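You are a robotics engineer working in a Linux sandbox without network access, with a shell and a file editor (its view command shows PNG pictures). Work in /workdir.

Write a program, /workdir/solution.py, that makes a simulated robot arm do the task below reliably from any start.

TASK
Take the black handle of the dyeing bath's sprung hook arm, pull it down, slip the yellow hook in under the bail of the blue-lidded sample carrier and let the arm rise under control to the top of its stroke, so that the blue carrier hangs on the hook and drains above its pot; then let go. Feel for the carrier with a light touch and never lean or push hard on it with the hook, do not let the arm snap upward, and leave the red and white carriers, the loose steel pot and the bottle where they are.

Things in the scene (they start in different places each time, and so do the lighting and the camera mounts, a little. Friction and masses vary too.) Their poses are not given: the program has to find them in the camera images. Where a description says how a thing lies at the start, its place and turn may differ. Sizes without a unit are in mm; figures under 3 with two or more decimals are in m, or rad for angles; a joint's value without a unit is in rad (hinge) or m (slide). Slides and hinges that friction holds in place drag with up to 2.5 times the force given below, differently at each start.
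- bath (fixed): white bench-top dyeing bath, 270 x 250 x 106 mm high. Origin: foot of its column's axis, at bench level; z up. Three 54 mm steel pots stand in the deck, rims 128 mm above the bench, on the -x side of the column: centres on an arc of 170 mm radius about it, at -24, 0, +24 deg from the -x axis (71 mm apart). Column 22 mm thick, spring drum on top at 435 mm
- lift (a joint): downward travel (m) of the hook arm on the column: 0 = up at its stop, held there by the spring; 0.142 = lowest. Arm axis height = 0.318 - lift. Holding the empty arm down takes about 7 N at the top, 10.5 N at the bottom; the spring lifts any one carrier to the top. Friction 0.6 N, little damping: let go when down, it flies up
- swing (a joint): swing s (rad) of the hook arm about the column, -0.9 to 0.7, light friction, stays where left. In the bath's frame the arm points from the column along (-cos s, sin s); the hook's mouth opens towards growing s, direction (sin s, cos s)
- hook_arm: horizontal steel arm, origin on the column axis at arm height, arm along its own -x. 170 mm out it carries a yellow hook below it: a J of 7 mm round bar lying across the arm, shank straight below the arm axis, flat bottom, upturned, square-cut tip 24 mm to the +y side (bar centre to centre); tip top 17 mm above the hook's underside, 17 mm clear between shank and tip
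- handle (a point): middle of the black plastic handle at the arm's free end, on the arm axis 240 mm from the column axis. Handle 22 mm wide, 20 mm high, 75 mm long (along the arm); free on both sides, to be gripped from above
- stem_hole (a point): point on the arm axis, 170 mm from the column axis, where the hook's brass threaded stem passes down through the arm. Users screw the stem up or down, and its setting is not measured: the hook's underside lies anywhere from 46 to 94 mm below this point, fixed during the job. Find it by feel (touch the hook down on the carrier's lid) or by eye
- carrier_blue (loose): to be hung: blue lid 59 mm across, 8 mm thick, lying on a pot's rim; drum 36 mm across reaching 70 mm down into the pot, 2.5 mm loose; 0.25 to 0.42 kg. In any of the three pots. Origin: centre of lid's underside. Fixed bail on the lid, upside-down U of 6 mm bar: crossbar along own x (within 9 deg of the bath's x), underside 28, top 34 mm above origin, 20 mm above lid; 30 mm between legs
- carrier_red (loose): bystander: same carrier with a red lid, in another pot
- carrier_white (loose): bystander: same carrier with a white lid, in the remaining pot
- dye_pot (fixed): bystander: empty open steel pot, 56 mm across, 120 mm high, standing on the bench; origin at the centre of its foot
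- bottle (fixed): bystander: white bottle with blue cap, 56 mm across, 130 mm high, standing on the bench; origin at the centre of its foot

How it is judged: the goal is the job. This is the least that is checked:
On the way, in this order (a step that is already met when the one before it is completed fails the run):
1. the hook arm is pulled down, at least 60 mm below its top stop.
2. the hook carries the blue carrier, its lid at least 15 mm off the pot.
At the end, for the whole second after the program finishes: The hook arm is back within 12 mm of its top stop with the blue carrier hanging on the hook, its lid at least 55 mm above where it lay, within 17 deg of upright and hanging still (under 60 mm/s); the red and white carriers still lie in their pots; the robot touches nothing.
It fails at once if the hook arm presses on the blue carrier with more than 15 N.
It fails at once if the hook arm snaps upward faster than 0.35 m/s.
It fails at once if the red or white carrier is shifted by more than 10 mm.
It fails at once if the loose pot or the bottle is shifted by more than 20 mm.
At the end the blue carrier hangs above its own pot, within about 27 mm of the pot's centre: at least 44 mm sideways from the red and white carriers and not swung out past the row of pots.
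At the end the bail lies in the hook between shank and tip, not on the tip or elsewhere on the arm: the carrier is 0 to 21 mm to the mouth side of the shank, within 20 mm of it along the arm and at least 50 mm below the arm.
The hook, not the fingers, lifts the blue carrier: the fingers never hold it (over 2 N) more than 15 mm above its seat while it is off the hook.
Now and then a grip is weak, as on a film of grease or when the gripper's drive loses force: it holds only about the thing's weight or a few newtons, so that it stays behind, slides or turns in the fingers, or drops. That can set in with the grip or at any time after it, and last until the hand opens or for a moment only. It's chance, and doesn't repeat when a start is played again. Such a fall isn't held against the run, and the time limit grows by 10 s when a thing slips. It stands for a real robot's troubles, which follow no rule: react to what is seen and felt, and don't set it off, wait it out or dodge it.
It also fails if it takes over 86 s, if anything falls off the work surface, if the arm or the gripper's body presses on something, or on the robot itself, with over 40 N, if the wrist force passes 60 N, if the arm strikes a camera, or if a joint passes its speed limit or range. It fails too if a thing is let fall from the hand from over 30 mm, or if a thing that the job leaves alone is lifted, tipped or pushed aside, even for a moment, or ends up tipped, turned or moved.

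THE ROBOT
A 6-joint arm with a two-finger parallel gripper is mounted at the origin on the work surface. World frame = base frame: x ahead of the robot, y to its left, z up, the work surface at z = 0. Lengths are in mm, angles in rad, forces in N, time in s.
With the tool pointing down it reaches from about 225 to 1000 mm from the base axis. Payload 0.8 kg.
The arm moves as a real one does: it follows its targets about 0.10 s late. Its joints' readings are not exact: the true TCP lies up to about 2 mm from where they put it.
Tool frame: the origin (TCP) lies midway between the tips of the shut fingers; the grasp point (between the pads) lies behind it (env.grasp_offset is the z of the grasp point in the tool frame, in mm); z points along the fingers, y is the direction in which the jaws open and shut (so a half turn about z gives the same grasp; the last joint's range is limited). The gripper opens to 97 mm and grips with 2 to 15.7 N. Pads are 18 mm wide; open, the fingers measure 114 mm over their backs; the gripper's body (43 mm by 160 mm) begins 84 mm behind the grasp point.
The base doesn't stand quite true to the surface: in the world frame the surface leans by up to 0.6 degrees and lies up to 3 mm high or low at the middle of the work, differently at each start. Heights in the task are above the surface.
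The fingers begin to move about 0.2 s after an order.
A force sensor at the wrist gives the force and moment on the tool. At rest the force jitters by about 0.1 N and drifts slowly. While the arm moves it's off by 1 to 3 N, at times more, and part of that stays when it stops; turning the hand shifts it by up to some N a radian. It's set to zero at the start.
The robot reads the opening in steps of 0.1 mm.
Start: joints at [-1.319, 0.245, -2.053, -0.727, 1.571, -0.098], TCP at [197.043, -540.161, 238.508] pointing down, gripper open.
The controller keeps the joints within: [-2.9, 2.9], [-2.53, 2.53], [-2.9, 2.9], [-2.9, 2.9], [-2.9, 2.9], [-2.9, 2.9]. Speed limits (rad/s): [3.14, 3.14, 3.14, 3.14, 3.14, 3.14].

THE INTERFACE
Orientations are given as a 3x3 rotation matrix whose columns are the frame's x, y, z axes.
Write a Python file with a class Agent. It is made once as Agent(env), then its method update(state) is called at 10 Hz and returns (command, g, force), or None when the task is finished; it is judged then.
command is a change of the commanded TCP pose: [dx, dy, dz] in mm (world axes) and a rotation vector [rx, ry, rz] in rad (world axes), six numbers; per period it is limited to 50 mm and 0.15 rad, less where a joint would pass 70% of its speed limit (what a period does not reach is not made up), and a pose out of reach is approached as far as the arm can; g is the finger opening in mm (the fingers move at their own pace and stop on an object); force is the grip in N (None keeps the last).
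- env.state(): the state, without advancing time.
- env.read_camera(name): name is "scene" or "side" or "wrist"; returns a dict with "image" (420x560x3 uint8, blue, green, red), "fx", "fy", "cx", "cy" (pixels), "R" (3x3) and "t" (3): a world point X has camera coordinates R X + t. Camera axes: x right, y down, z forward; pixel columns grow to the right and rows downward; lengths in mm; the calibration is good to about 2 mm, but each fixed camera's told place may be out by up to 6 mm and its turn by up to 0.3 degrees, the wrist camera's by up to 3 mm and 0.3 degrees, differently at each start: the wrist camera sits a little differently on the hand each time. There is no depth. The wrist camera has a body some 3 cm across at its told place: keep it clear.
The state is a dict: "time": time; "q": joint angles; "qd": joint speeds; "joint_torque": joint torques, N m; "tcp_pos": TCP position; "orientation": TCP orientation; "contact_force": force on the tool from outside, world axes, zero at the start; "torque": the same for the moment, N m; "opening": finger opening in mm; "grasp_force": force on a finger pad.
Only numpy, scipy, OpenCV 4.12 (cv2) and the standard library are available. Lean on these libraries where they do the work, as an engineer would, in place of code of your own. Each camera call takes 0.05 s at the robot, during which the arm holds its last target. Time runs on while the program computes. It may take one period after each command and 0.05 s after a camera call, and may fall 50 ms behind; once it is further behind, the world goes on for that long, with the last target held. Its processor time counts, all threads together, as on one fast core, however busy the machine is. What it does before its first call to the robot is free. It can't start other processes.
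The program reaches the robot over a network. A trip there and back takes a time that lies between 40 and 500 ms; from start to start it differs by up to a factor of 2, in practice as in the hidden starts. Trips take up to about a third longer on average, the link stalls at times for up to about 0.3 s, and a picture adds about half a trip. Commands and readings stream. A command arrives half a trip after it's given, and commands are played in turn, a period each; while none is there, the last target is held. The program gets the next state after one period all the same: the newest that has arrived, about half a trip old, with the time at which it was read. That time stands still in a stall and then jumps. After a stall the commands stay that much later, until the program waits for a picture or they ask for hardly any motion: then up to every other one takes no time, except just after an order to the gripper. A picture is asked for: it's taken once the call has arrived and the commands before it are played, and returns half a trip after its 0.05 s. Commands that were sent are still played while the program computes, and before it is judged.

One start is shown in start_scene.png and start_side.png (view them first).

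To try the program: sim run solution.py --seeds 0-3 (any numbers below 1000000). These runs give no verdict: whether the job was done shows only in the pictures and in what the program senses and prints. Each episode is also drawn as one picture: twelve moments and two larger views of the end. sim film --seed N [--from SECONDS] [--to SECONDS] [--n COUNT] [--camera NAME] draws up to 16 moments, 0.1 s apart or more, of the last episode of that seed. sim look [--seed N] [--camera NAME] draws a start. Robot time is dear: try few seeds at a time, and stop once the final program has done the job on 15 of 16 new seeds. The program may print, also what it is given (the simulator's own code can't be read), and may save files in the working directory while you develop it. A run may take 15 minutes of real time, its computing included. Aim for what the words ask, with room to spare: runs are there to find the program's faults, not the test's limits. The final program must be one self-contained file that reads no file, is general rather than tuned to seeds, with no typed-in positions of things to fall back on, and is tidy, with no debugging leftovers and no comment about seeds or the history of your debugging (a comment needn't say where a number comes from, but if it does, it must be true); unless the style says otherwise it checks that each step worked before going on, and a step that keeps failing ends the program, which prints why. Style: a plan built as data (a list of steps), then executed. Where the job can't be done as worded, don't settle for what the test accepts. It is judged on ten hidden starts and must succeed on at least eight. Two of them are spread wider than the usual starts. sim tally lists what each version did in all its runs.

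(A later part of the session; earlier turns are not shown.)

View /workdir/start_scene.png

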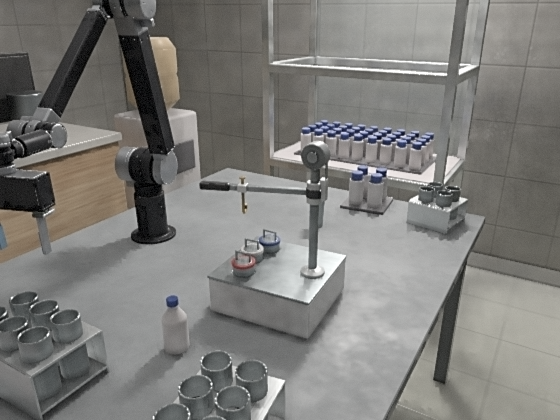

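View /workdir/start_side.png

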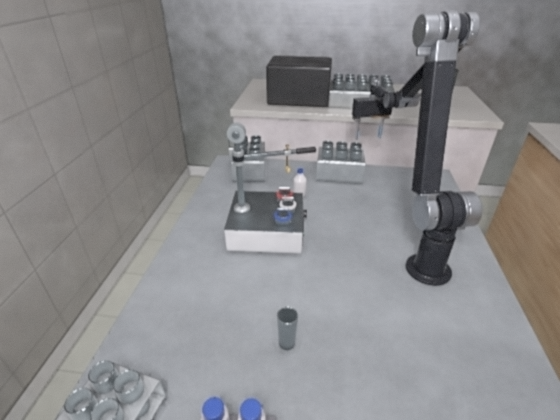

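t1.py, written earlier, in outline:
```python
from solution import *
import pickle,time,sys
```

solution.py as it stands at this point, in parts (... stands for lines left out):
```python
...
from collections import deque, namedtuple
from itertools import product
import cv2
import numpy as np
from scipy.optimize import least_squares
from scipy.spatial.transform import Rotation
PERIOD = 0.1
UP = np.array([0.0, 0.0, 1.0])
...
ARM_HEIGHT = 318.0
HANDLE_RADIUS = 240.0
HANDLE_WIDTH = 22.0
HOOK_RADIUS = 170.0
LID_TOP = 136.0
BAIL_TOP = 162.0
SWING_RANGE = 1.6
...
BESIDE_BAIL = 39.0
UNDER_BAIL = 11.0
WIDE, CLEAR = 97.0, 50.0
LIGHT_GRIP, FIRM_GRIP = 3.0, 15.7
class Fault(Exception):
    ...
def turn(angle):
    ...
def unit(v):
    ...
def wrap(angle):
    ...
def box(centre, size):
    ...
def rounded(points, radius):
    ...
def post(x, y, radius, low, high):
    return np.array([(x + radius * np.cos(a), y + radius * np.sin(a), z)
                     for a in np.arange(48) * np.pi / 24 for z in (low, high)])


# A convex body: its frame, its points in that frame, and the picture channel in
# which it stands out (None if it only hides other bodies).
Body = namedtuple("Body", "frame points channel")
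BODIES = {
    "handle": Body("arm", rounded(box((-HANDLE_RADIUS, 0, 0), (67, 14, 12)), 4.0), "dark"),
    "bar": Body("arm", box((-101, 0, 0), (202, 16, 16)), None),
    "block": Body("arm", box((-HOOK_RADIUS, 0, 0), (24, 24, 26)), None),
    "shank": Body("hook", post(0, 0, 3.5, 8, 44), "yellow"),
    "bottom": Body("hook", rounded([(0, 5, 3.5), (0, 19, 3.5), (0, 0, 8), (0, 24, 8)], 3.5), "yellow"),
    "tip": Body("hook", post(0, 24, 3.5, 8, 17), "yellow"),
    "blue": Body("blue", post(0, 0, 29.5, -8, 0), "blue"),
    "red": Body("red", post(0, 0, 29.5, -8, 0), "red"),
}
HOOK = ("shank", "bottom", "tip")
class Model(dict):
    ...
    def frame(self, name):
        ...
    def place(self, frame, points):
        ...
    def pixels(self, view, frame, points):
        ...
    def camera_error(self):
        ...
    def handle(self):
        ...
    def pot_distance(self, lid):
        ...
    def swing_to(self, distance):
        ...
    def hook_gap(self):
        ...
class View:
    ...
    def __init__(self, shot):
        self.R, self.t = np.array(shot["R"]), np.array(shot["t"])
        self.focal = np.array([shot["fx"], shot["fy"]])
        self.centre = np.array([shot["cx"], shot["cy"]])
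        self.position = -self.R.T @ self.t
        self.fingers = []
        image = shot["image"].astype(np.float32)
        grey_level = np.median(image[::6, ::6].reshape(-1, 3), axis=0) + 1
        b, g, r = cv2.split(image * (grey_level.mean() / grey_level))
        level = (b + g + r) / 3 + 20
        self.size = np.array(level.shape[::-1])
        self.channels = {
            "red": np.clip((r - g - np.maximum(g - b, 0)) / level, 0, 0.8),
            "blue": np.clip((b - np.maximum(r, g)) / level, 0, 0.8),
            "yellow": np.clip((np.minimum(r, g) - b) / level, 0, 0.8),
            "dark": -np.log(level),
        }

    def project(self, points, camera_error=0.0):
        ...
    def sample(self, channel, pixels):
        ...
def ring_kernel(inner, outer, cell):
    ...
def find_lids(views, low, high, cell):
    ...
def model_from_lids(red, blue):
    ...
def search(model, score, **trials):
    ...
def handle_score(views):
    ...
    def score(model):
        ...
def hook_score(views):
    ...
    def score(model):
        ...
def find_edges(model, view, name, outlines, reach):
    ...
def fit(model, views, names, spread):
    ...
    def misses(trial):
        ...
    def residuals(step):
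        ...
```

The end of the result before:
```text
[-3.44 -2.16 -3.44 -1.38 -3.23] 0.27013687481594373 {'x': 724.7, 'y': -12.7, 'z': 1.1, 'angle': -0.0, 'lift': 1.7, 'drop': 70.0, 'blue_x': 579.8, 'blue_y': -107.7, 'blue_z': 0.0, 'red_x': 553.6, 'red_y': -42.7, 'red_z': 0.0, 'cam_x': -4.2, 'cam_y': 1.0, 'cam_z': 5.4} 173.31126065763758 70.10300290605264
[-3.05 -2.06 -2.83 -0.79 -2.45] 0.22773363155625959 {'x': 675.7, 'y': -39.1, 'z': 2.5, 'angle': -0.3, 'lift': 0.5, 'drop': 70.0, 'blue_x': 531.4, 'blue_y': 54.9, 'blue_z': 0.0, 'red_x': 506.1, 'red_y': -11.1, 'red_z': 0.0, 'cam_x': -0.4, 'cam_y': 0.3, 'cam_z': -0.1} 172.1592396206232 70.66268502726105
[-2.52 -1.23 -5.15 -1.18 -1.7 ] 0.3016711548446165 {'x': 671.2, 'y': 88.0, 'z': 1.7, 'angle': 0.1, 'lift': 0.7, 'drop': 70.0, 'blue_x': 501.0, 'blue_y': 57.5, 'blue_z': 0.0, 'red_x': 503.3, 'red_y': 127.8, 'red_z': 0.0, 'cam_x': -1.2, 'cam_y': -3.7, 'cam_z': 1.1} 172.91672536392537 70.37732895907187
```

```bash
cd /workdir; cp solution.py part1.py; python3 - <<'E'
s=open('part1.py').read()
s=s.replace('"dark": -np.log(level),','"dark": -2 * np.sqrt(level / np.median(level[::6, ::6])),')
s=s.replace('rounded(box((-HANDLE_RADIUS, 0, 0), (67, 14, 12)), 4.0)','rounded(box((-HANDLE_RADIUS, 0, 0), (63, 11, 9)), 5.2)')
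s=s.replace('post(0, 0, 29.5, -8, 0)','post(0, 0, 29.1, -7, -0.5)')
open('part1.py','w').write(s)
E
cat > part2.py <<'E'

# --------------------------------------------------------------------- robot

class Robot:
    """Motions as generators that yield one command a period."""

    def __init__(self, env, state):
        self.env = env
        self.readings = deque([state], maxlen=60)
        self.position = np.array(state["tcp_pos"], float)
        self.axes = np.array(state["orientation"], float)
        self.opening, self.grip = WIDE, FIRM_GRIP
        self.force_zero = np.zeros(3)
        camera = View(env.read_camera("wrist"))
        self.mount_axes = self.axes.T @ camera.R.T
        self.mount_position = self.axes.T @ (camera.position - self.position)

    @property
    def state(self):
        return self.readings[-1]

    def receive(self, state):
        if state["time"] > self.state["time"]:
            self.readings.append(state)

    def recent(self, key, count):
        return np.array([state[key] for state in list(self.readings)[-count:]])

    def force(self, count=1):
        return self.recent("contact_force", count).mean(axis=0) - self.force_zero

    def command(self, position, axes):
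        rotation = Rotation.from_matrix(axes @ self.axes.T).as_rotvec()
        change = np.concatenate([position - self.position, rotation])
        self.position, self.axes = position, axes
        return change, self.opening, self.grip

    def wait(self, seconds):
        for _ in range(round(seconds / PERIOD)):
            yield self.command(self.position, self.axes)

    def follow(self, path, seconds):
        """Run path(u) -> (position, axes) from u = 0 to 1, starting and stopping smoothly."""
        count = int(1.3 * seconds / PERIOD) + 2
        speed = np.minimum(1.0, (np.minimum(np.arange(count), np.arange(count)[::-1]) + 0.5) / (0.23 * count))
        for u in np.cumsum(speed) / speed.sum():
            yield self.command(*path(u))

    def move(self, position, axes, speed=300.0):
        start, start_axes = self.position, self.axes
        rotation = Rotation.from_matrix(axes @ start_axes.T).as_rotvec()
        yield from self.follow(
            lambda u: (start + u * (position - start), Rotation.from_rotvec(u * rotation).as_matrix() @ start_axes),
            max(np.linalg.norm(position - start) / speed, np.linalg.norm(rotation) / 1.0))

    def shift(self, height, speed):
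        yield from self.move(self.position + height * UP, self.axes, speed)

    def swing(self, centre, angle, speed):
        """Carry the hand round the upright axis through centre."""
        radius, axes = self.position - centre, self.axes
        yield from self.follow(lambda u: (centre + turn(u * angle) @ radius, turn(u * angle) @ axes),
                               abs(angle) * np.hypot(*radius[:2]) / speed)

    def settle(self):
        """Wait until the readings show the hand at rest on its target."""
        for _ in range(25):
            yield from self.wait(PERIOD)
            places = self.recent("tcp_pos", 3)
            if np.ptp(places, axis=0).max() < 0.15 and np.linalg.norm(places[-1] - self.position) < 5:
                return
        raise Fault("the hand did not come to rest on its target")

    def jaws(self, opening, grip):
        """Order the fingers to move and wait until they have stopped."""
        before = self.state["opening"]
        self.opening, self.grip = opening, grip
        for _ in range(30):
            yield from self.wait(PERIOD)
            seen = self.recent("opening", 3)
            if np.ptp(seen) < 0.25 and (abs(seen[-1] - before) > 3 or abs(seen[-1] - opening) < 3):
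                return

    def look(self):
        """A wrist picture, with the fingers' outlines marked."""
        yield from self.wait(0.3)
        view = View(self.env.read_camera("wrist"))
        axes = view.R.T @ self.mount_axes.T
        position = view.position - axes @ self.mount_position
        for side in (-1, 1):
            finger = box((0, side * (self.state["opening"] / 2 + 4.5), -45), (18, 9, 90))
            view.fingers.append(cv2.convexHull(view.project(finger @ axes.T + position).astype(np.float32)))
        return view

    def look_from(self, eye, target, ahead):
        """Take a wrist picture of target from eye, with the direction ahead upward in it."""
        forward = unit(target - eye)
        right = unit(np.cross(forward, ahead))
        axes = np.column_stack([right, np.cross(forward, right), forward]) @ self.mount_axes.T
        yield from self.move(eye - axes @ self.mount_position, axes)
        return (yield from self.look())


# ----------------------------------------------------------------------- job

class Job:
    def __init__(self, env, state):
        self.env = env
        self.robot = Robot(env, state)
        self.model = None

    def column(self):
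        return np.array([self.model["x"], self.model["y"], 0.0])

    def swing(self, angle, speed):
        yield from self.robot.swing(self.column(), angle, speed)
        self.model["angle"] += angle

    def lower(self, distance, speed):
        yield from self.robot.shift(-distance, speed)
        self.model["lift"] += distance

    def find_bath(self):
        robot = self.robot
        fixed = [View(self.env.read_camera(name)) for name in ("scene", "side")]
        middle = np.mean(find_lids(fixed, (200, -600), (1000, 600), 4.0), axis=0)
        ahead = unit(middle * (1, 1, 0))
        yield from robot.shift(max(0.0, 380 - robot.position[2]), 300)
        view = yield from robot.look_from(middle - 100 * ahead + 560 * UP, middle - 20 * ahead + 60 * UP, ahead)
        model = model_from_lids(*find_lids([view], middle - 170, middle + 170, 2.0))
        search(model, handle_score([view]), angle=model["angle"] + np.arange(-1.4, 1.4, 0.015))
        print(fit(model, [view], ("handle", "blue", "red"),
            dict(x=8, y=8, z=2, angle=0.05, blue_x=4, blue_y=4, red_x=4, red_y=4)))
        self.model, self.overview = model, view

    def measure_hook(self):
        model, views = self.model, [self.overview]
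        for side in (1, -1):
            eye, target = model.place("arm", [(-280, 170 * side, 240), (-190, 0, -70)])
            views.append((yield from self.robot.look_from(eye, target, turn(model["angle"])[:, 0])))
        spread = dict(x=5, y=5, z=3, angle=0.03, blue_x=4, blue_y=4, red_x=4, red_y=4,
                      cam_x=1.5, cam_y=1.5, cam_z=1)
        print(fit(model, views, ("handle", "blue", "red"), spread))
        print(search(model, hook_score(views[1:]), drop=np.arange(42.0, 99.0)))
        model.update(cam_x=0.0, cam_y=0.0, cam_z=0.0)
        print(fit(model, views, ("handle", "blue", "red") + HOOK, dict(spread, drop=3)))

    def reach_handle(self):
        robot, model = self.robot, self.model
        axes = turn(model["angle"]) * (1, -1, -1)
        position = model.handle() + (self.env.grasp_offset - 8) * UP
        robot.opening = CLEAR
        yield from robot.move(position + 70 * UP, axes)
        yield from robot.move(position, axes, 120)

    def swing_beside_bail(self):
        robot = self.robot
        yield from robot.jaws(0, LIGHT_GRIP)
        yield from self.swing(self.model.swing_to(BESIDE_BAIL), 120)
        yield from robot.settle()
        yield from robot.jaws(32, LIGHT_GRIP)

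    def grip_handle(self):
        robot = self.robot
        robot.force_zero = robot.recent("contact_force", 3).mean(axis=0)
        yield from robot.jaws(0, FIRM_GRIP)
        yield from robot.wait(0.3)

    def sight(self):
        model = self.model
        view = yield from self.robot.look()
        print(fit(model, [view], ("handle", "blue") + HOOK, dict(x=3, y=3, angle=0.01, lift=2, blue_x=3, blue_y=3, blue_z=1.5)))
        print(model.swing_to(0)*170, model.hook_gap())

    def pull_down(self):
        model = self.model
        yield from self.sight()
        yield from self.lower(model.hook_gap() - 36, 50)
        yield from self.sight()
        yield from self.swing(model.swing_to(BESIDE_BAIL), 20)
        yield from self.lower(model.hook_gap() - 8, 25)
        yield from self.robot.settle()

    def touch_lid(self):
        robot, model = self.robot, self.model
        for i in range(150):
            yield robot.command(robot.position - 0.12 * UP, robot.axes)
            model["lift"] += 0.12
            f = robot.recent("contact_force", 14)[:, 2]
            if i > 12 and f[-1] - np.median(f[:8]) > 2.0:
                break
        print('gap', model.hook_gap())
        yield from robot.wait(1)
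        for i in range(25):
            yield robot.command(robot.position + 0.1 * UP, robot.axes)
            model["lift"] -= 0.1
        yield from robot.settle()

    def slip_under(self):
        yield from self.swing(self.model.swing_to(UNDER_BAIL), 10)
        yield from self.robot.settle()
        yield from self.sight()

    def rise(self):
        yield from self.lower(-12, 10)
        yield from self.lower(-self.model["lift"], 40)
        yield from self.robot.settle()

    def let_go(self):
        yield from self.robot.jaws(CLEAR, FIRM_GRIP)
        yield from self.robot.shift(70, 100)
        yield from self.robot.look()


PLAN = [Job.find_bath, Job.measure_hook, Job.reach_handle, Job.swing_beside_bail, Job.grip_handle, Job.pull_down,
        Job.touch_lid, Job.slip_under, Job.rise, Job.let_go]


class Agent:
    def __init__(self, env):
        self.env = env
        self.job = None

    def update(self, state):
        if self.job is None:
            self.job = Job(self.env, state)
            self.commands = self.execute()
        self.job.robot.receive(state)
        return next(self.commands, None)

    def execute(self):
        for step in PLAN:
            self.step = step.__name__
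            yield from step(self.job)
E
cat > shim.py <<'E'

import pickle, os
_A=Agent
class _Env:
    def __init__(s,e,o): s.e=e;s.o=o;s.grasp_offset=e.grasp_offset
    def state(s): return s.e.state()
    def read_camera(s,n):
        d=s.e.read_camera(n);s.o.pics.append((n,d));return d
_fit=fit
def fit(model,views,names,spread):
    before=dict(model)
    r=_fit(model,views,names,spread)
    AG.fits.append((len(AG.pics)-1,before,dict(model),[(v.t,v.fingers) for v in views],r));return r
class Agent(_A):
    def __init__(s,env):
        global AG;AG=s
        s.pics=[];s.log=[];s.fits=[];s.last=None;s.name=f'/workdir/L/{len(os.listdir("/workdir/L"))}.pkl';print(s.name)
        super().__init__(_Env(env,s))
    def save(s): pickle.dump((s.pics,s.log,s.fits),open(s.name,'wb'))
    def update(s,st):
        try: c=super().update(st)
        except Exception: s.save();raise
        r=s.job.robot;step=getattr(s,'step','')
        s.log.append((step,st,r.position.copy(),r.force_zero.copy()))
        if step!=s.last:
            s.last=step;print('%.1f %s'%(st['time'],step))
        if c is None:
            s.save();print({k:round(float(v),2) for k,v in s.job.model.items()})
        return c
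E
mkdir -p L; cat > go.sh <<'E'
cat part1.py part2.py > solution.py; cat solution.py shim.py > dev.py; sim run dev.py --seeds $1
E
cat > plot.py <<'E'
import pickle,sys,numpy as np,cv2
def plot(n,steps=None,W=1800,H=420):
    pics,log,fits=pickle.load(open(f'L/{n}.pkl','rb'))
    log=[l for l in log if l[0] not in('find_bath','measure_hook')]
    t=np.array([l[1]['time'] for l in log]);F=np.array([l[1]['contact_force']-l[3] for l in log])
    im=np.full((H,W,3),255,np.uint8);X=(t-t[0])/(t[-1]-t[0])*(W-40)+30;Y=lambda v:H*.65-v*11
    for v in range(-10,25,5): cv2.line(im,(0,int(Y(v))),(W,int(Y(v))),(210,)*3);cv2.putText(im,str(v),(0,int(Y(v))),0,.4,(0,0,0))
    S=[(F[:,0],(0,0,255)),(F[:,1],(0,160,0)),(F[:,2],(255,0,0)),(np.array([l[1]['grasp_force'] for l in log]),(0,160,255)),(np.array([l[1]['opening'] for l in log]),(255,0,255)),(np.array([l[1]['tcp_pos'][2]/10-20 for l in log]),(0,0,0))]
    for v,c in S: cv2.polylines(im,[np.c_[X,Y(v)].astype(int)],False,c,1,cv2.LINE_AA)
    k=0
    for i in range(len(log)):
        if i==0 or log[i][0]!=log[i-1][0]: cv2.line(im,(int(X[i]),0),(int(X[i]),H),(150,)*3);cv2.putText(im,'%s %.1f'%(log[i][0],t[i]),(int(X[i]),H-5-12*(k%3)),0,.4,(0,0,0));k+=1
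    return im
cv2.imwrite('m.png',np.vstack([plot(n) for n in sys.argv[1:]]))
E
cat > fits.py <<'E'
from t1 import *
out=[]
for n in sys.argv[1:]:
    pics,log,fits=pickle.load(open(f'L/{n}.pkl','rb'));seen={}
    for i,b,m,vs,r in fits:
        for t,f in vs:
            j=[k for k,p in enumerate(pics) if np.allclose(p[1]['t'],t)][-1];v=View(pics[j][1]);v.fingers=f
            seen[j]=draw(Model(m),pics[j][1],v,1)
    out+=[seen.get(j,pics[j][1]['image']) for j in range(3,len(pics))]
out+=[out[0]*0]*(-len(out)%4)
cv2.imwrite('z.png',np.vstack([np.hstack(out[i:i+4]) for i in range(0,len(out),4)]))
E
bash go.sh 7-8; python3 plot.py 0 1; python3 fits.py 0 1
```

View /workdir/m.png

View /workdir/z.png

```text
seed 7: ran (46.79 s, 0.3 s of it while the program computed)
  peaks (forces smoothed over 0.04 s; joint_speed as a share of its limit): {'wrist_N': 22.16, 'joint_speed': 0.41}
  printed:
    /workdir/L/0.pkl
    0.0 find_bath
    {'handle': 79, 'blue': 66, 'red': 51}
    4.6 measure_hook
    {'handle': 208, 'blue': 230, 'red': 217}
    0.2581423632800579
    {'handle': 199, 'blue': 231, 'red': 212, 'shank': 23, 'bottom': 29, 'tip': 38}
    8.1 reach_handle
    10.5 swing_beside_bail
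    13.1 grip_handle
    14.1 pull_down
    {'handle': 29, 'blue': 2, 'shank': 0, 'bottom': 0, 'tip': 0}
    -39.79673816813164 86.30623377784045
    {'handle': 21, 'blue': 32, 'shank': 0, 'bottom': 0, 'tip': 0}
    -38.95165485781961 38.01431027905747
    19.0 touch_lid
    gap -3.520000000000408
    32.2 slip_under
    {'handle': 23, 'blue': 30, 'shank': 0, 'bottom': 0, 'tip': 0}
    -10.889657808988193 1.993424480404883
    38.1 rise
    42.9 let_go
    {'x': 677.7, 'y': -36.3, 'z': 2.88, 'angle': -0.51, 'lift': 0.0, 'drop': 94.7, 'blue_x': 535.39, 'blue_y': 55.27, 'blue_z': 0.07, 'red_x': 508.14, 'red_y': -11.83, 'red_z': 0.0, 'cam_x': 0.15, 'cam_y': -1.56, 'cam_z': -1.51}
seed 8: stopped at 43.18 s: the program stopped with an error, or used up its computing time (43.18 s, 0.28 s of it while the program computed)
  peaks (forces smoothed over 0.04 s; joint_speed as a share of its limit): {'wrist_N': 24.72, 'joint_speed': 0.4}
  printed:
    Traceback (most recent call last):
      File "/workdir/dev.py", line 560, in update
        try: c=super().update(st)
               ~~~~~~~~~~~~~~^^^^
      File "/workdir/dev.py", line 534, in update
        return next(self.commands, None)
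      File "/workdir/dev.py", line 539, in execute
        yield from step(self.job)
      File "/workdir/dev.py", line 506, in slip_under
        yield from self.robot.settle()
      File "/workdir/dev.py", line 377, in settle
        raise Fault("the hand did not come to rest on its target")
    program.Fault: the hand did not come to rest on its target
    /workdir/L/0.pkl
    0.0 find_bath
    {'handle': 80, 'blue': 41, 'red': 78}
    4.9 measure_hook
    {'handle': 174, 'blue': 209, 'red': 251}
    0.2520657412707806
    {'handle': 150, 'blue': 210, 'red': 247, 'shank': 26, 'bottom': 33, 'tip': 34}
    8.3 reach_handle
    10.8 swing_beside_bail
    14.2 grip_handle
    15.2 pull_down
    {'handle': 29, 'blue': 0, 'shank': 0, 'bottom': 0, 'tip': 0}
    -36.99457423122838 103.85081870548603
    {'handle': 18, 'blue': 36, 'shank': 0, 'bottom': 0, 'tip': 0}
    -39.02985306110441 36.856383721671705
    20.5 touch_lid
    gap -5.320000000000505
    35.3 slip_under
seed 7 drawn, picture: /workdir/pics/film_19_7.png
seed 8 drawn, picture: /workdir/pics/film_19_8.png
2 run
Traceback (most recent call last):
  File "/workdir/plot.py", line 14, in <module>
    cv2.imwrite('m.png',np.vstack([plot(n) for n in sys.argv[1:]]))
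                                   ~~~~^^^
  File "/workdir/plot.py", line 3, in plot
    pics,log,fits=pickle.load(open(f'L/{n}.pkl','rb'))
                              ~~~~^^^^^^^^^^^^^^^^^^^
FileNotFoundError: [Errno 2] No such file or directory: 'L/1.pkl'
Traceback (most recent call last):
  File "/workdir/fits.py", line 4, in <module>
    pics,log,fits=pickle.load(open(f'L/{n}.pkl','rb'));seen={}
                              ~~~~^^^^^^^^^^^^^^^^^^^
FileNotFoundError: [Errno 2] No such file or directory: 'L/1.pkl'
```

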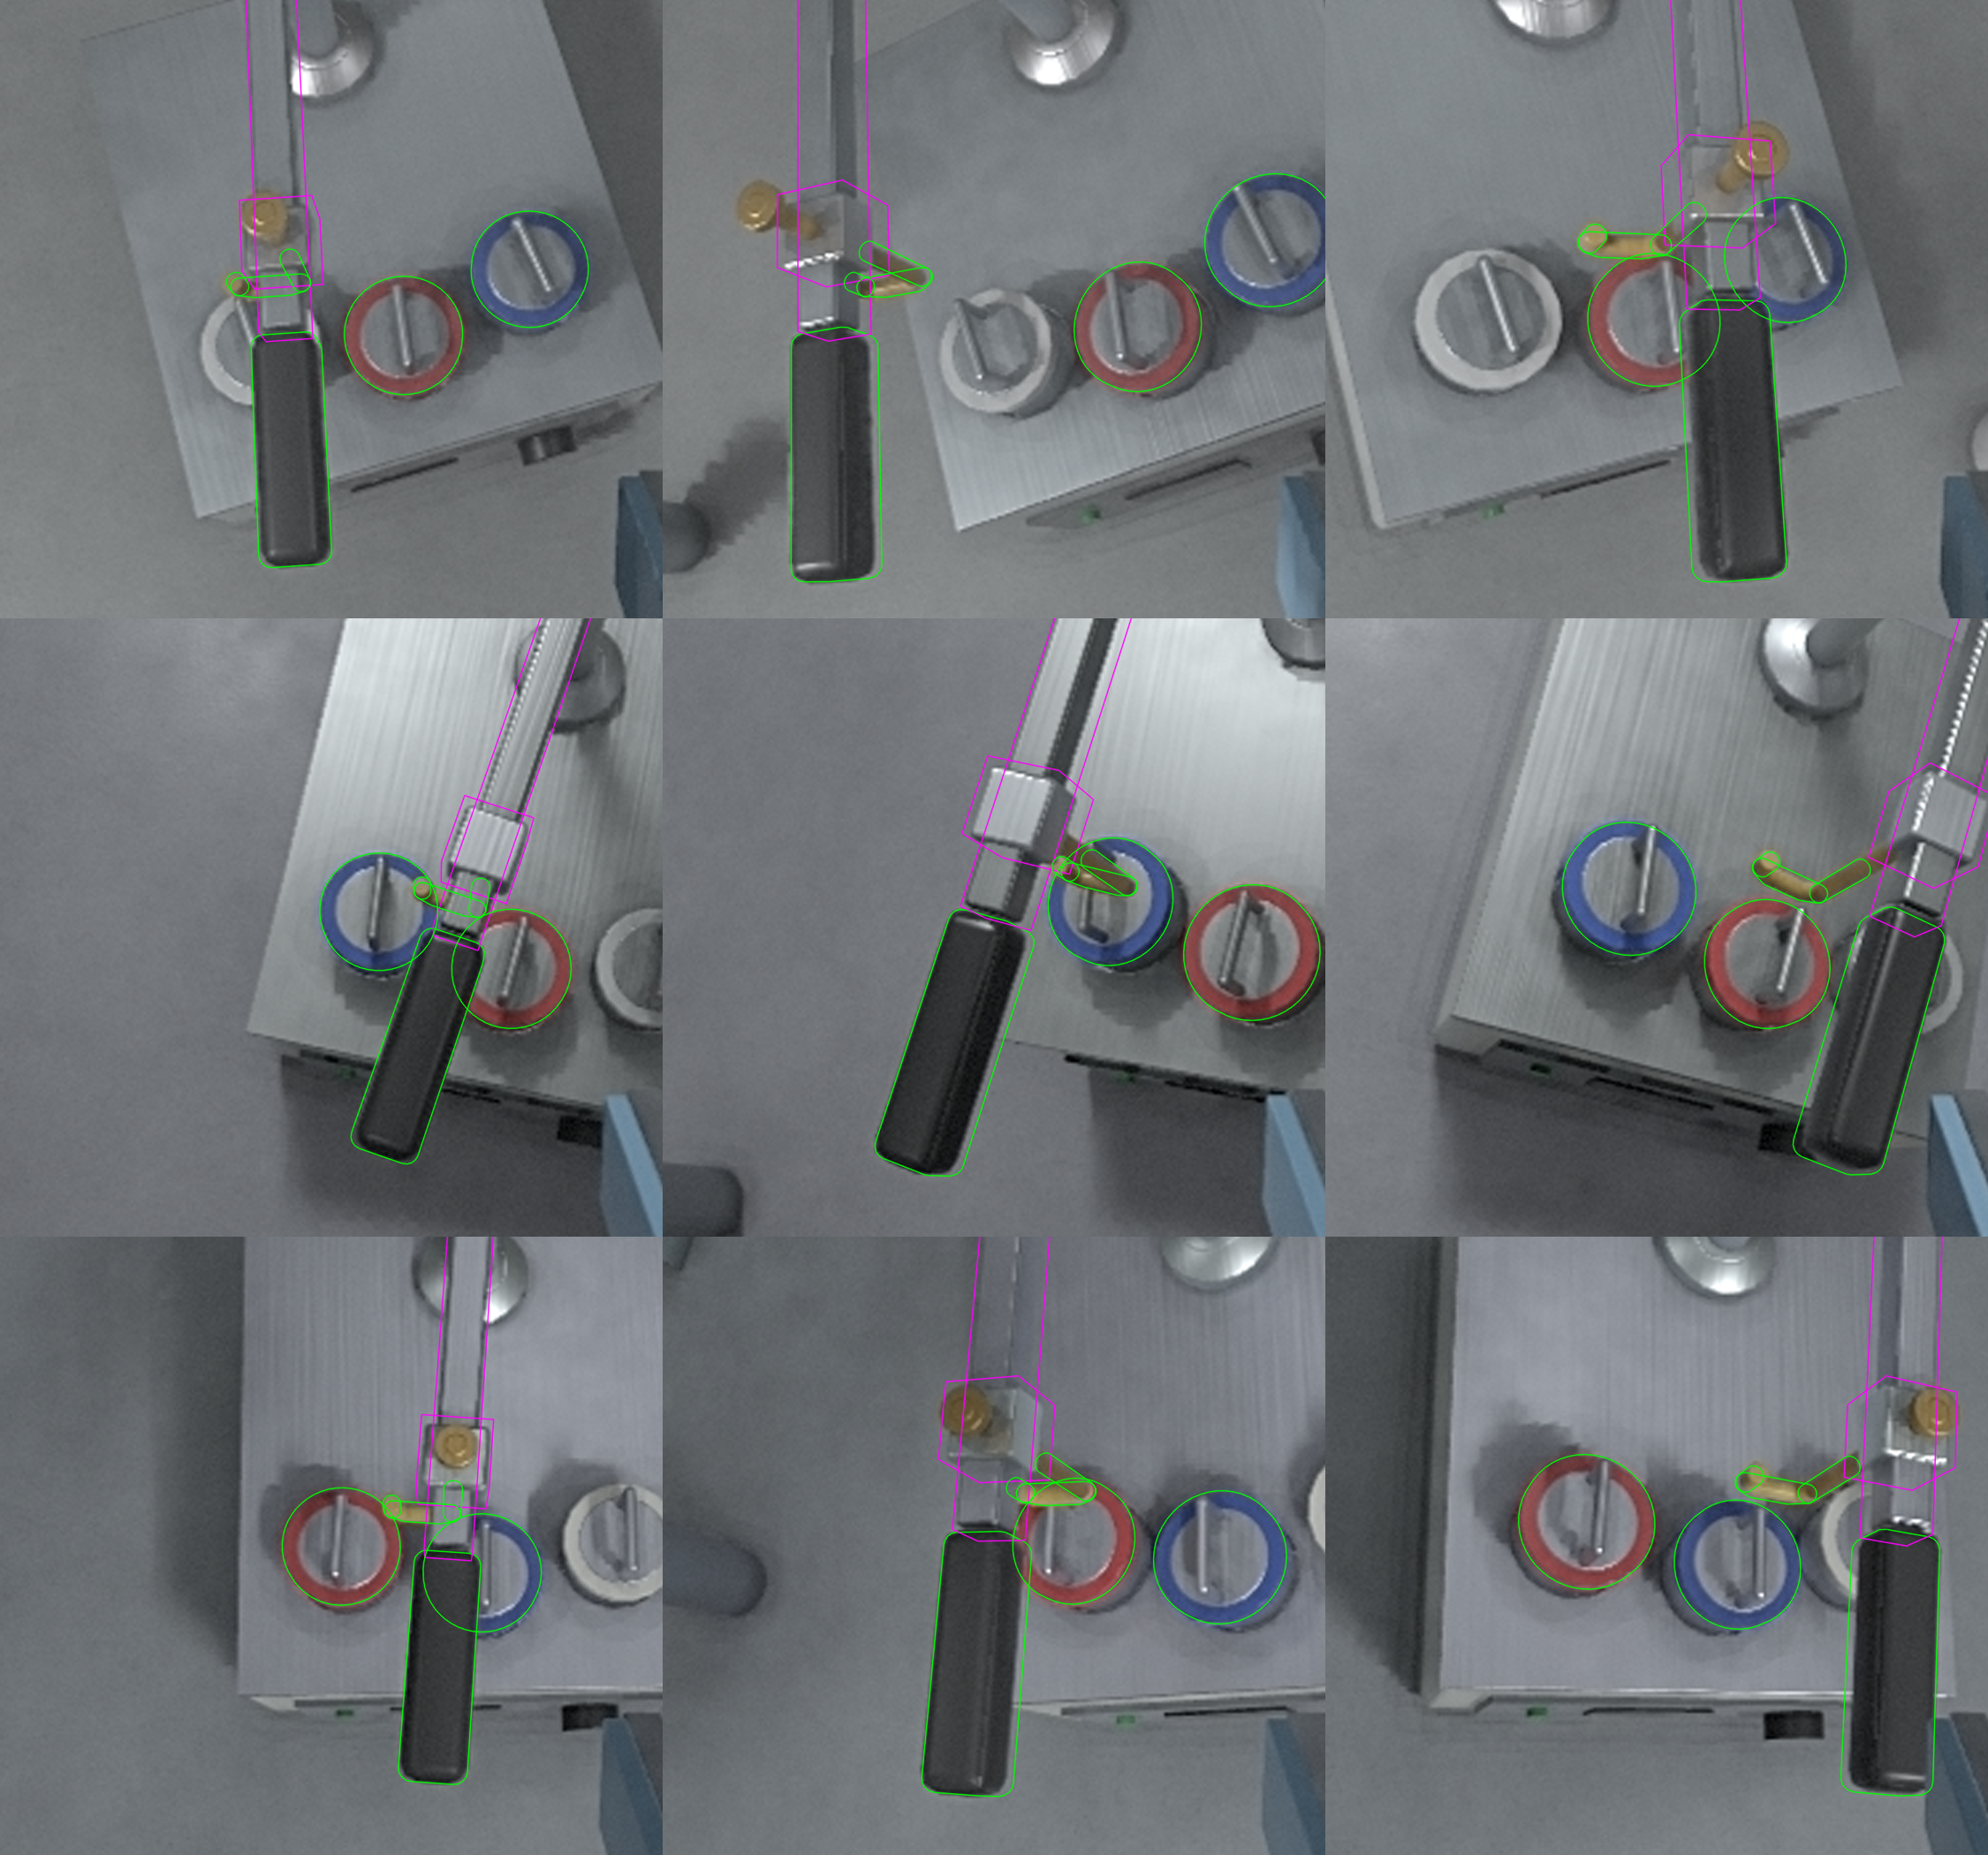

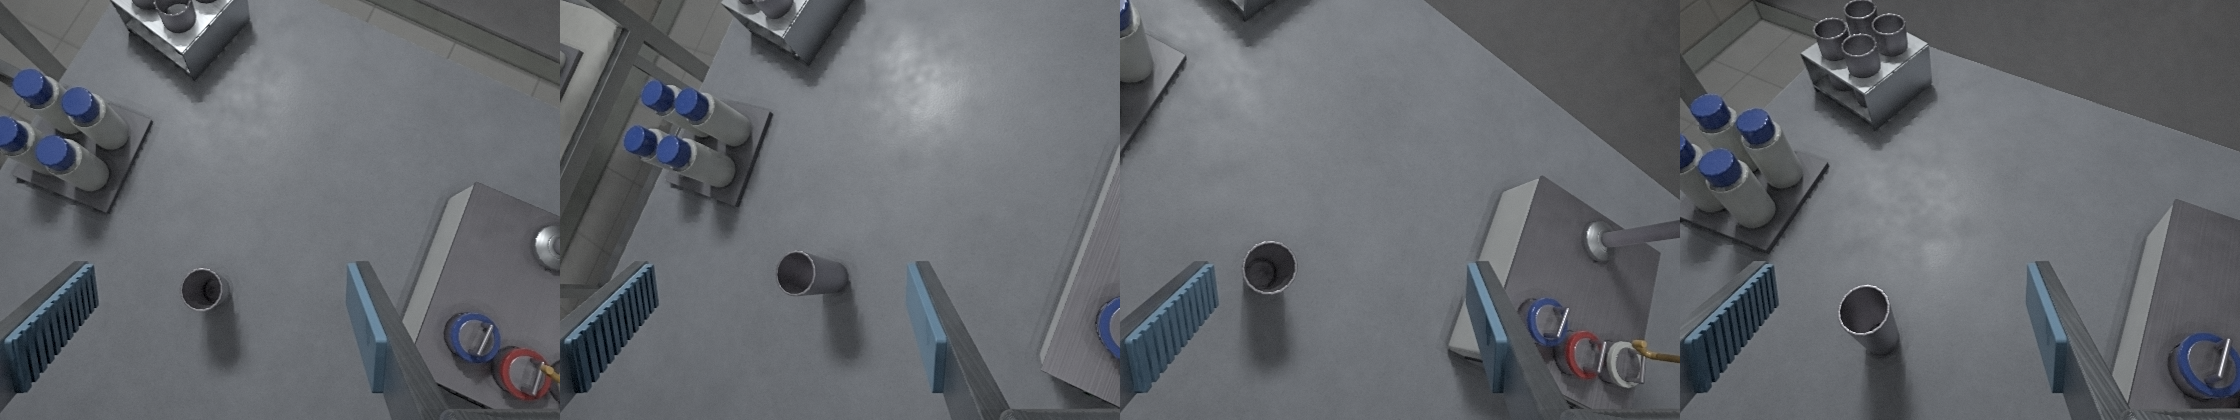

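```bash
cd /workdir; sed -i 's/{len(os.listdir("\/workdir\/L"))}/{os.urandom(2).hex()}/' shim.py; python3 plot.py 0; python3 fits.py 0; python3 -c "
import pickle,numpy as np
np.set_printoptions(precision=2,suppress=True,linewidth=200)
p,log,f=pickle.load(open('L/0.pkl','rb'))
for l in [l for l in log if l[0] in('touch_lid','slip_under')][60::2]: print(l[0],'%.2f'%l[1]['time'],l[2][2].round(2),l[1]['tcp_pos'][2].round(2),l[1]['tcp_pos']-l[2],l[1]['contact_force']-l[3],l[1]['opening'],round(l[1]['grasp_force'],1))"
```

View /workdir/m.png

View /workdir/z.png

View /workdir/pics/film_19_7.png

```text
touch_lid 24.98 213.73 216.8 [1.36 1.24 3.07] [-14.55   4.79   9.32] 22.016 15.7
touch_lid 25.18 213.49 216.57 [1.37 1.24 3.08] [-14.69   4.71   9.43] 22.016 15.7
touch_lid 25.38 213.25 216.34 [1.37 1.25 3.09] [-14.35   4.73   9.9 ] 22.016 15.7
touch_lid 25.57 213.01 216.11 [1.38 1.24 3.09] [-14.43   4.92  10.05] 22.016 15.7
touch_lid 25.78 212.77 215.84 [1.37 1.23 3.06] [-14.38   4.92   9.73] 22.016 15.7
touch_lid 25.98 212.53 215.59 [1.38 1.24 3.06] [-14.35   5.03   9.71] 22.016 15.7
touch_lid 26.18 212.29 215.36 [1.37 1.25 3.07] [-14.57   4.81   9.64] 22.016 15.7
touch_lid 26.38 212.05 215.1 [1.36 1.24 3.05] [-14.59   4.93   9.76] 22.016 15.7
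touch_lid 26.58 211.81 214.87 [1.38 1.24 3.06] [-14.61   4.91   9.58] 22.016 15.7
touch_lid 26.76 211.57 214.66 [1.38 1.24 3.09] [-14.48   5.05   9.32] 22.016 15.7
touch_lid 26.97 211.33 214.4 [1.37 1.24 3.06] [-14.47   4.87   9.26] 22.016 15.7
touch_lid 27.18 211.09 214.14 [1.37 1.25 3.05] [-14.35   4.56   9.54] 22.016 15.7
touch_lid 27.38 210.85 213.92 [1.4  1.24 3.07] [-14.17   4.82   9.66] 22.016 15.7
touch_lid 27.57 210.61 213.66 [1.36 1.24 3.04] [-14.46   4.84   9.25] 22.016 15.7
touch_lid 27.77 210.37 213.44 [1.38 1.23 3.06] [-14.51   4.89   9.48] 22.016 15.7
touch_lid 27.96 210.13 213.21 [1.39 1.25 3.08] [-14.47   4.56   9.4 ] 22.016 15.7
touch_lid 28.18 209.89 212.94 [1.39 1.25 3.04] [-14.67   4.73   9.87] 22.016 15.7
touch_lid 28.38 209.65 212.72 [1.4  1.24 3.06] [-14.3    4.87   9.67] 22.016 15.7
touch_lid 28.57 209.53 212.61 [1.42 1.25 3.07] [-15.93   5.16  11.71] 22.016 15.7
touch_lid 28.78 209.53 212.55 [1.47 1.31 3.02] [-17.29   5.14  12.76] 22.016 15.7
touch_lid 28.98 209.53 212.53 [1.47 1.31 3.  ] [-17.43   5.24  12.83] 22.016 15.7
touch_lid 29.18 209.53 212.53 [1.46 1.31 2.99] [-17.36   5.13  12.82] 22.016 15.7
touch_lid 29.38 209.53 212.54 [1.47 1.33 3.  ] [-17.27   5.27  12.76] 22.016 15.7
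touch_lid 29.57 209.63 212.53 [1.46 1.31 2.89] [-17.39   5.14  12.79] 22.016 15.7
touch_lid 29.78 209.83 212.54 [1.47 1.31 2.71] [-17.44   5.13  12.83] 22.016 15.7
touch_lid 29.98 210.03 212.53 [1.46 1.32 2.49] [-17.52   5.33  12.88] 22.016 15.7
touch_lid 30.18 210.23 212.54 [1.49 1.31 2.31] [-17.43   5.08  12.71] 22.016 15.7
touch_lid 30.38 210.43 212.55 [1.48 1.33 2.11] [-17.53   5.17  12.81] 22.016 15.7
touch_lid 30.58 210.63 212.53 [1.47 1.32 1.9 ] [-17.53   5.21  12.65] 22.016 15.7
touch_lid 30.78 210.83 212.53 [1.46 1.32 1.7 ] [-17.59   5.04  12.75] 22.016 15.7
touch_lid 30.98 211.03 212.52 [1.46 1.32 1.49] [-17.45   5.39  12.99] 22.016 15.7
touch_lid 31.18 211.23 212.54 [1.47 1.32 1.31] [-17.53   5.22  12.87] 22.016 15.7
touch_lid 31.38 211.43 212.52 [1.45 1.32 1.08] [-16.7    5.08  12.97] 22.016 15.7
touch_lid 31.58 211.63 212.52 [1.44 1.3  0.89] [-16.03   4.89  12.87] 22.016 15.7
touch_lid 31.78 211.83 212.52 [1.42 1.28 0.68] [-14.87   4.69  13.15] 22.016 15.7
touch_lid 31.97 212.03 212.51 [1.42 1.28 0.48] [-13.96   4.43  13.22] 22.016 15.6
slip_under 32.16 212.03 212.52 [1.4  1.23 0.48] [-13.22   4.34  13.21] 22.016 15.6
slip_under 32.38 212.03 212.5 [1.28 0.92 0.46] [-12.9    4.31  13.35] 22.016 15.6
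slip_under 32.58 212.03 212.49 [1.07 0.32 0.46] [-13.01   4.43  13.47] 22.016 15.6
slip_under 32.78 212.03 212.55 [ 0.8  -0.41  0.52] [-10.87   1.91  12.73] 22.016 15.7
slip_under 32.97 212.03 212.62 [ 0.44 -1.34  0.59] [-7.08  1.2  11.2 ] 22.016 15.6
slip_under 33.18 212.03 212.95 [ 0.24 -1.88  0.92] [-5.69  0.76  9.15] 22.016 15.6
slip_under 33.38 212.03 213.4 [ 0.05 -2.42  1.36] [-4.55  0.7   8.1 ] 22.016 15.6
slip_under 33.58 212.03 214.04 [-0.01 -2.64  2.01] [-4.77  0.7   8.12] 22.016 15.6
slip_under 33.77 212.03 214.4 [ 0.04 -2.63  2.36] [-5.4   0.83  8.82] 22.016 15.6
slip_under 33.98 212.03 214.35 [ 0.08 -2.6   2.32] [-5.71  0.94  8.34] 22.016 15.6
slip_under 34.17 212.03 214.39 [ 0.1  -2.58  2.36] [-5.34  0.98  8.87] 22.016 15.6
slip_under 34.38 212.03 214.43 [ 0.13 -2.56  2.4 ] [-5.49  0.88  8.53] 22.016 15.6
slip_under 34.58 212.03 214.47 [ 0.14 -2.55  2.44] [-5.2   0.75  8.63] 22.016 15.6
slip_under 34.78 212.03 214.51 [ 0.2  -2.47  2.47] [-5.16  0.81  8.66] 22.016 15.6
slip_under 34.98 212.03 214.55 [ 0.23 -2.46  2.51] [-4.57  0.47  8.63] 22.016 15.6
slip_under 35.18 212.03 214.59 [ 0.26 -2.45  2.56] [-4.74  0.2   8.72] 22.016 15.6
slip_under 35.38 212.03 214.63 [ 0.28 -2.44  2.59] [-4.17  0.38  8.8 ] 22.016 15.6
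slip_under 35.57 212.03 214.68 [ 0.23 -2.57  2.64] [-4.35  0.54  8.25] 22.016 15.6
slip_under 35.78 212.03 214.71 [ 0.33 -2.41  2.67] [-4.6   0.66  7.99] 22.016 15.6
slip_under 35.98 212.03 214.74 [ 0.31 -2.47  2.7 ] [-4.33  0.36  7.81] 22.016 15.7
slip_under 36.18 212.03 214.79 [ 0.38 -2.38  2.75] [-3.77 -0.16  8.65] 22.016 15.7
slip_under 36.38 212.03 214.83 [ 0.48 -2.21  2.79] [-4.01  0.61  8.29] 22.016 15.7
slip_under 36.58 212.03 214.86 [ 0.68 -1.86  2.83] [-4.06 -0.05  8.18] 22.016 15.7
slip_under 36.78 212.03 214.9 [ 1.01 -1.35  2.86] [-3.49  0.43  8.33] 22.016 15.7
slip_under 36.98 212.03 214.93 [ 1.27 -0.87  2.89] [-3.4   0.31  8.44] 22.016 15.7
slip_under 37.18 212.03 214.97 [ 1.55 -0.41  2.93] [-3.08  0.03  8.07] 22.016 15.7
slip_under 37.38 212.03 214.97 [1.79 0.03 2.93] [-3.14  0.11  8.16] 22.016 15.7
slip_under 37.58 212.03 214.98 [1.99 0.36 2.94] [-3.18 -0.04  8.31] 22.016 15.7
slip_under 37.78 212.03 215.0 [2.04 0.43 2.96] [-3.1  -0.02  8.14] 22.016 15.7
slip_under 37.98 212.03 214.99 [2.03 0.42 2.95] [-3.07 -0.03  8.17] 22.016 15.7
```

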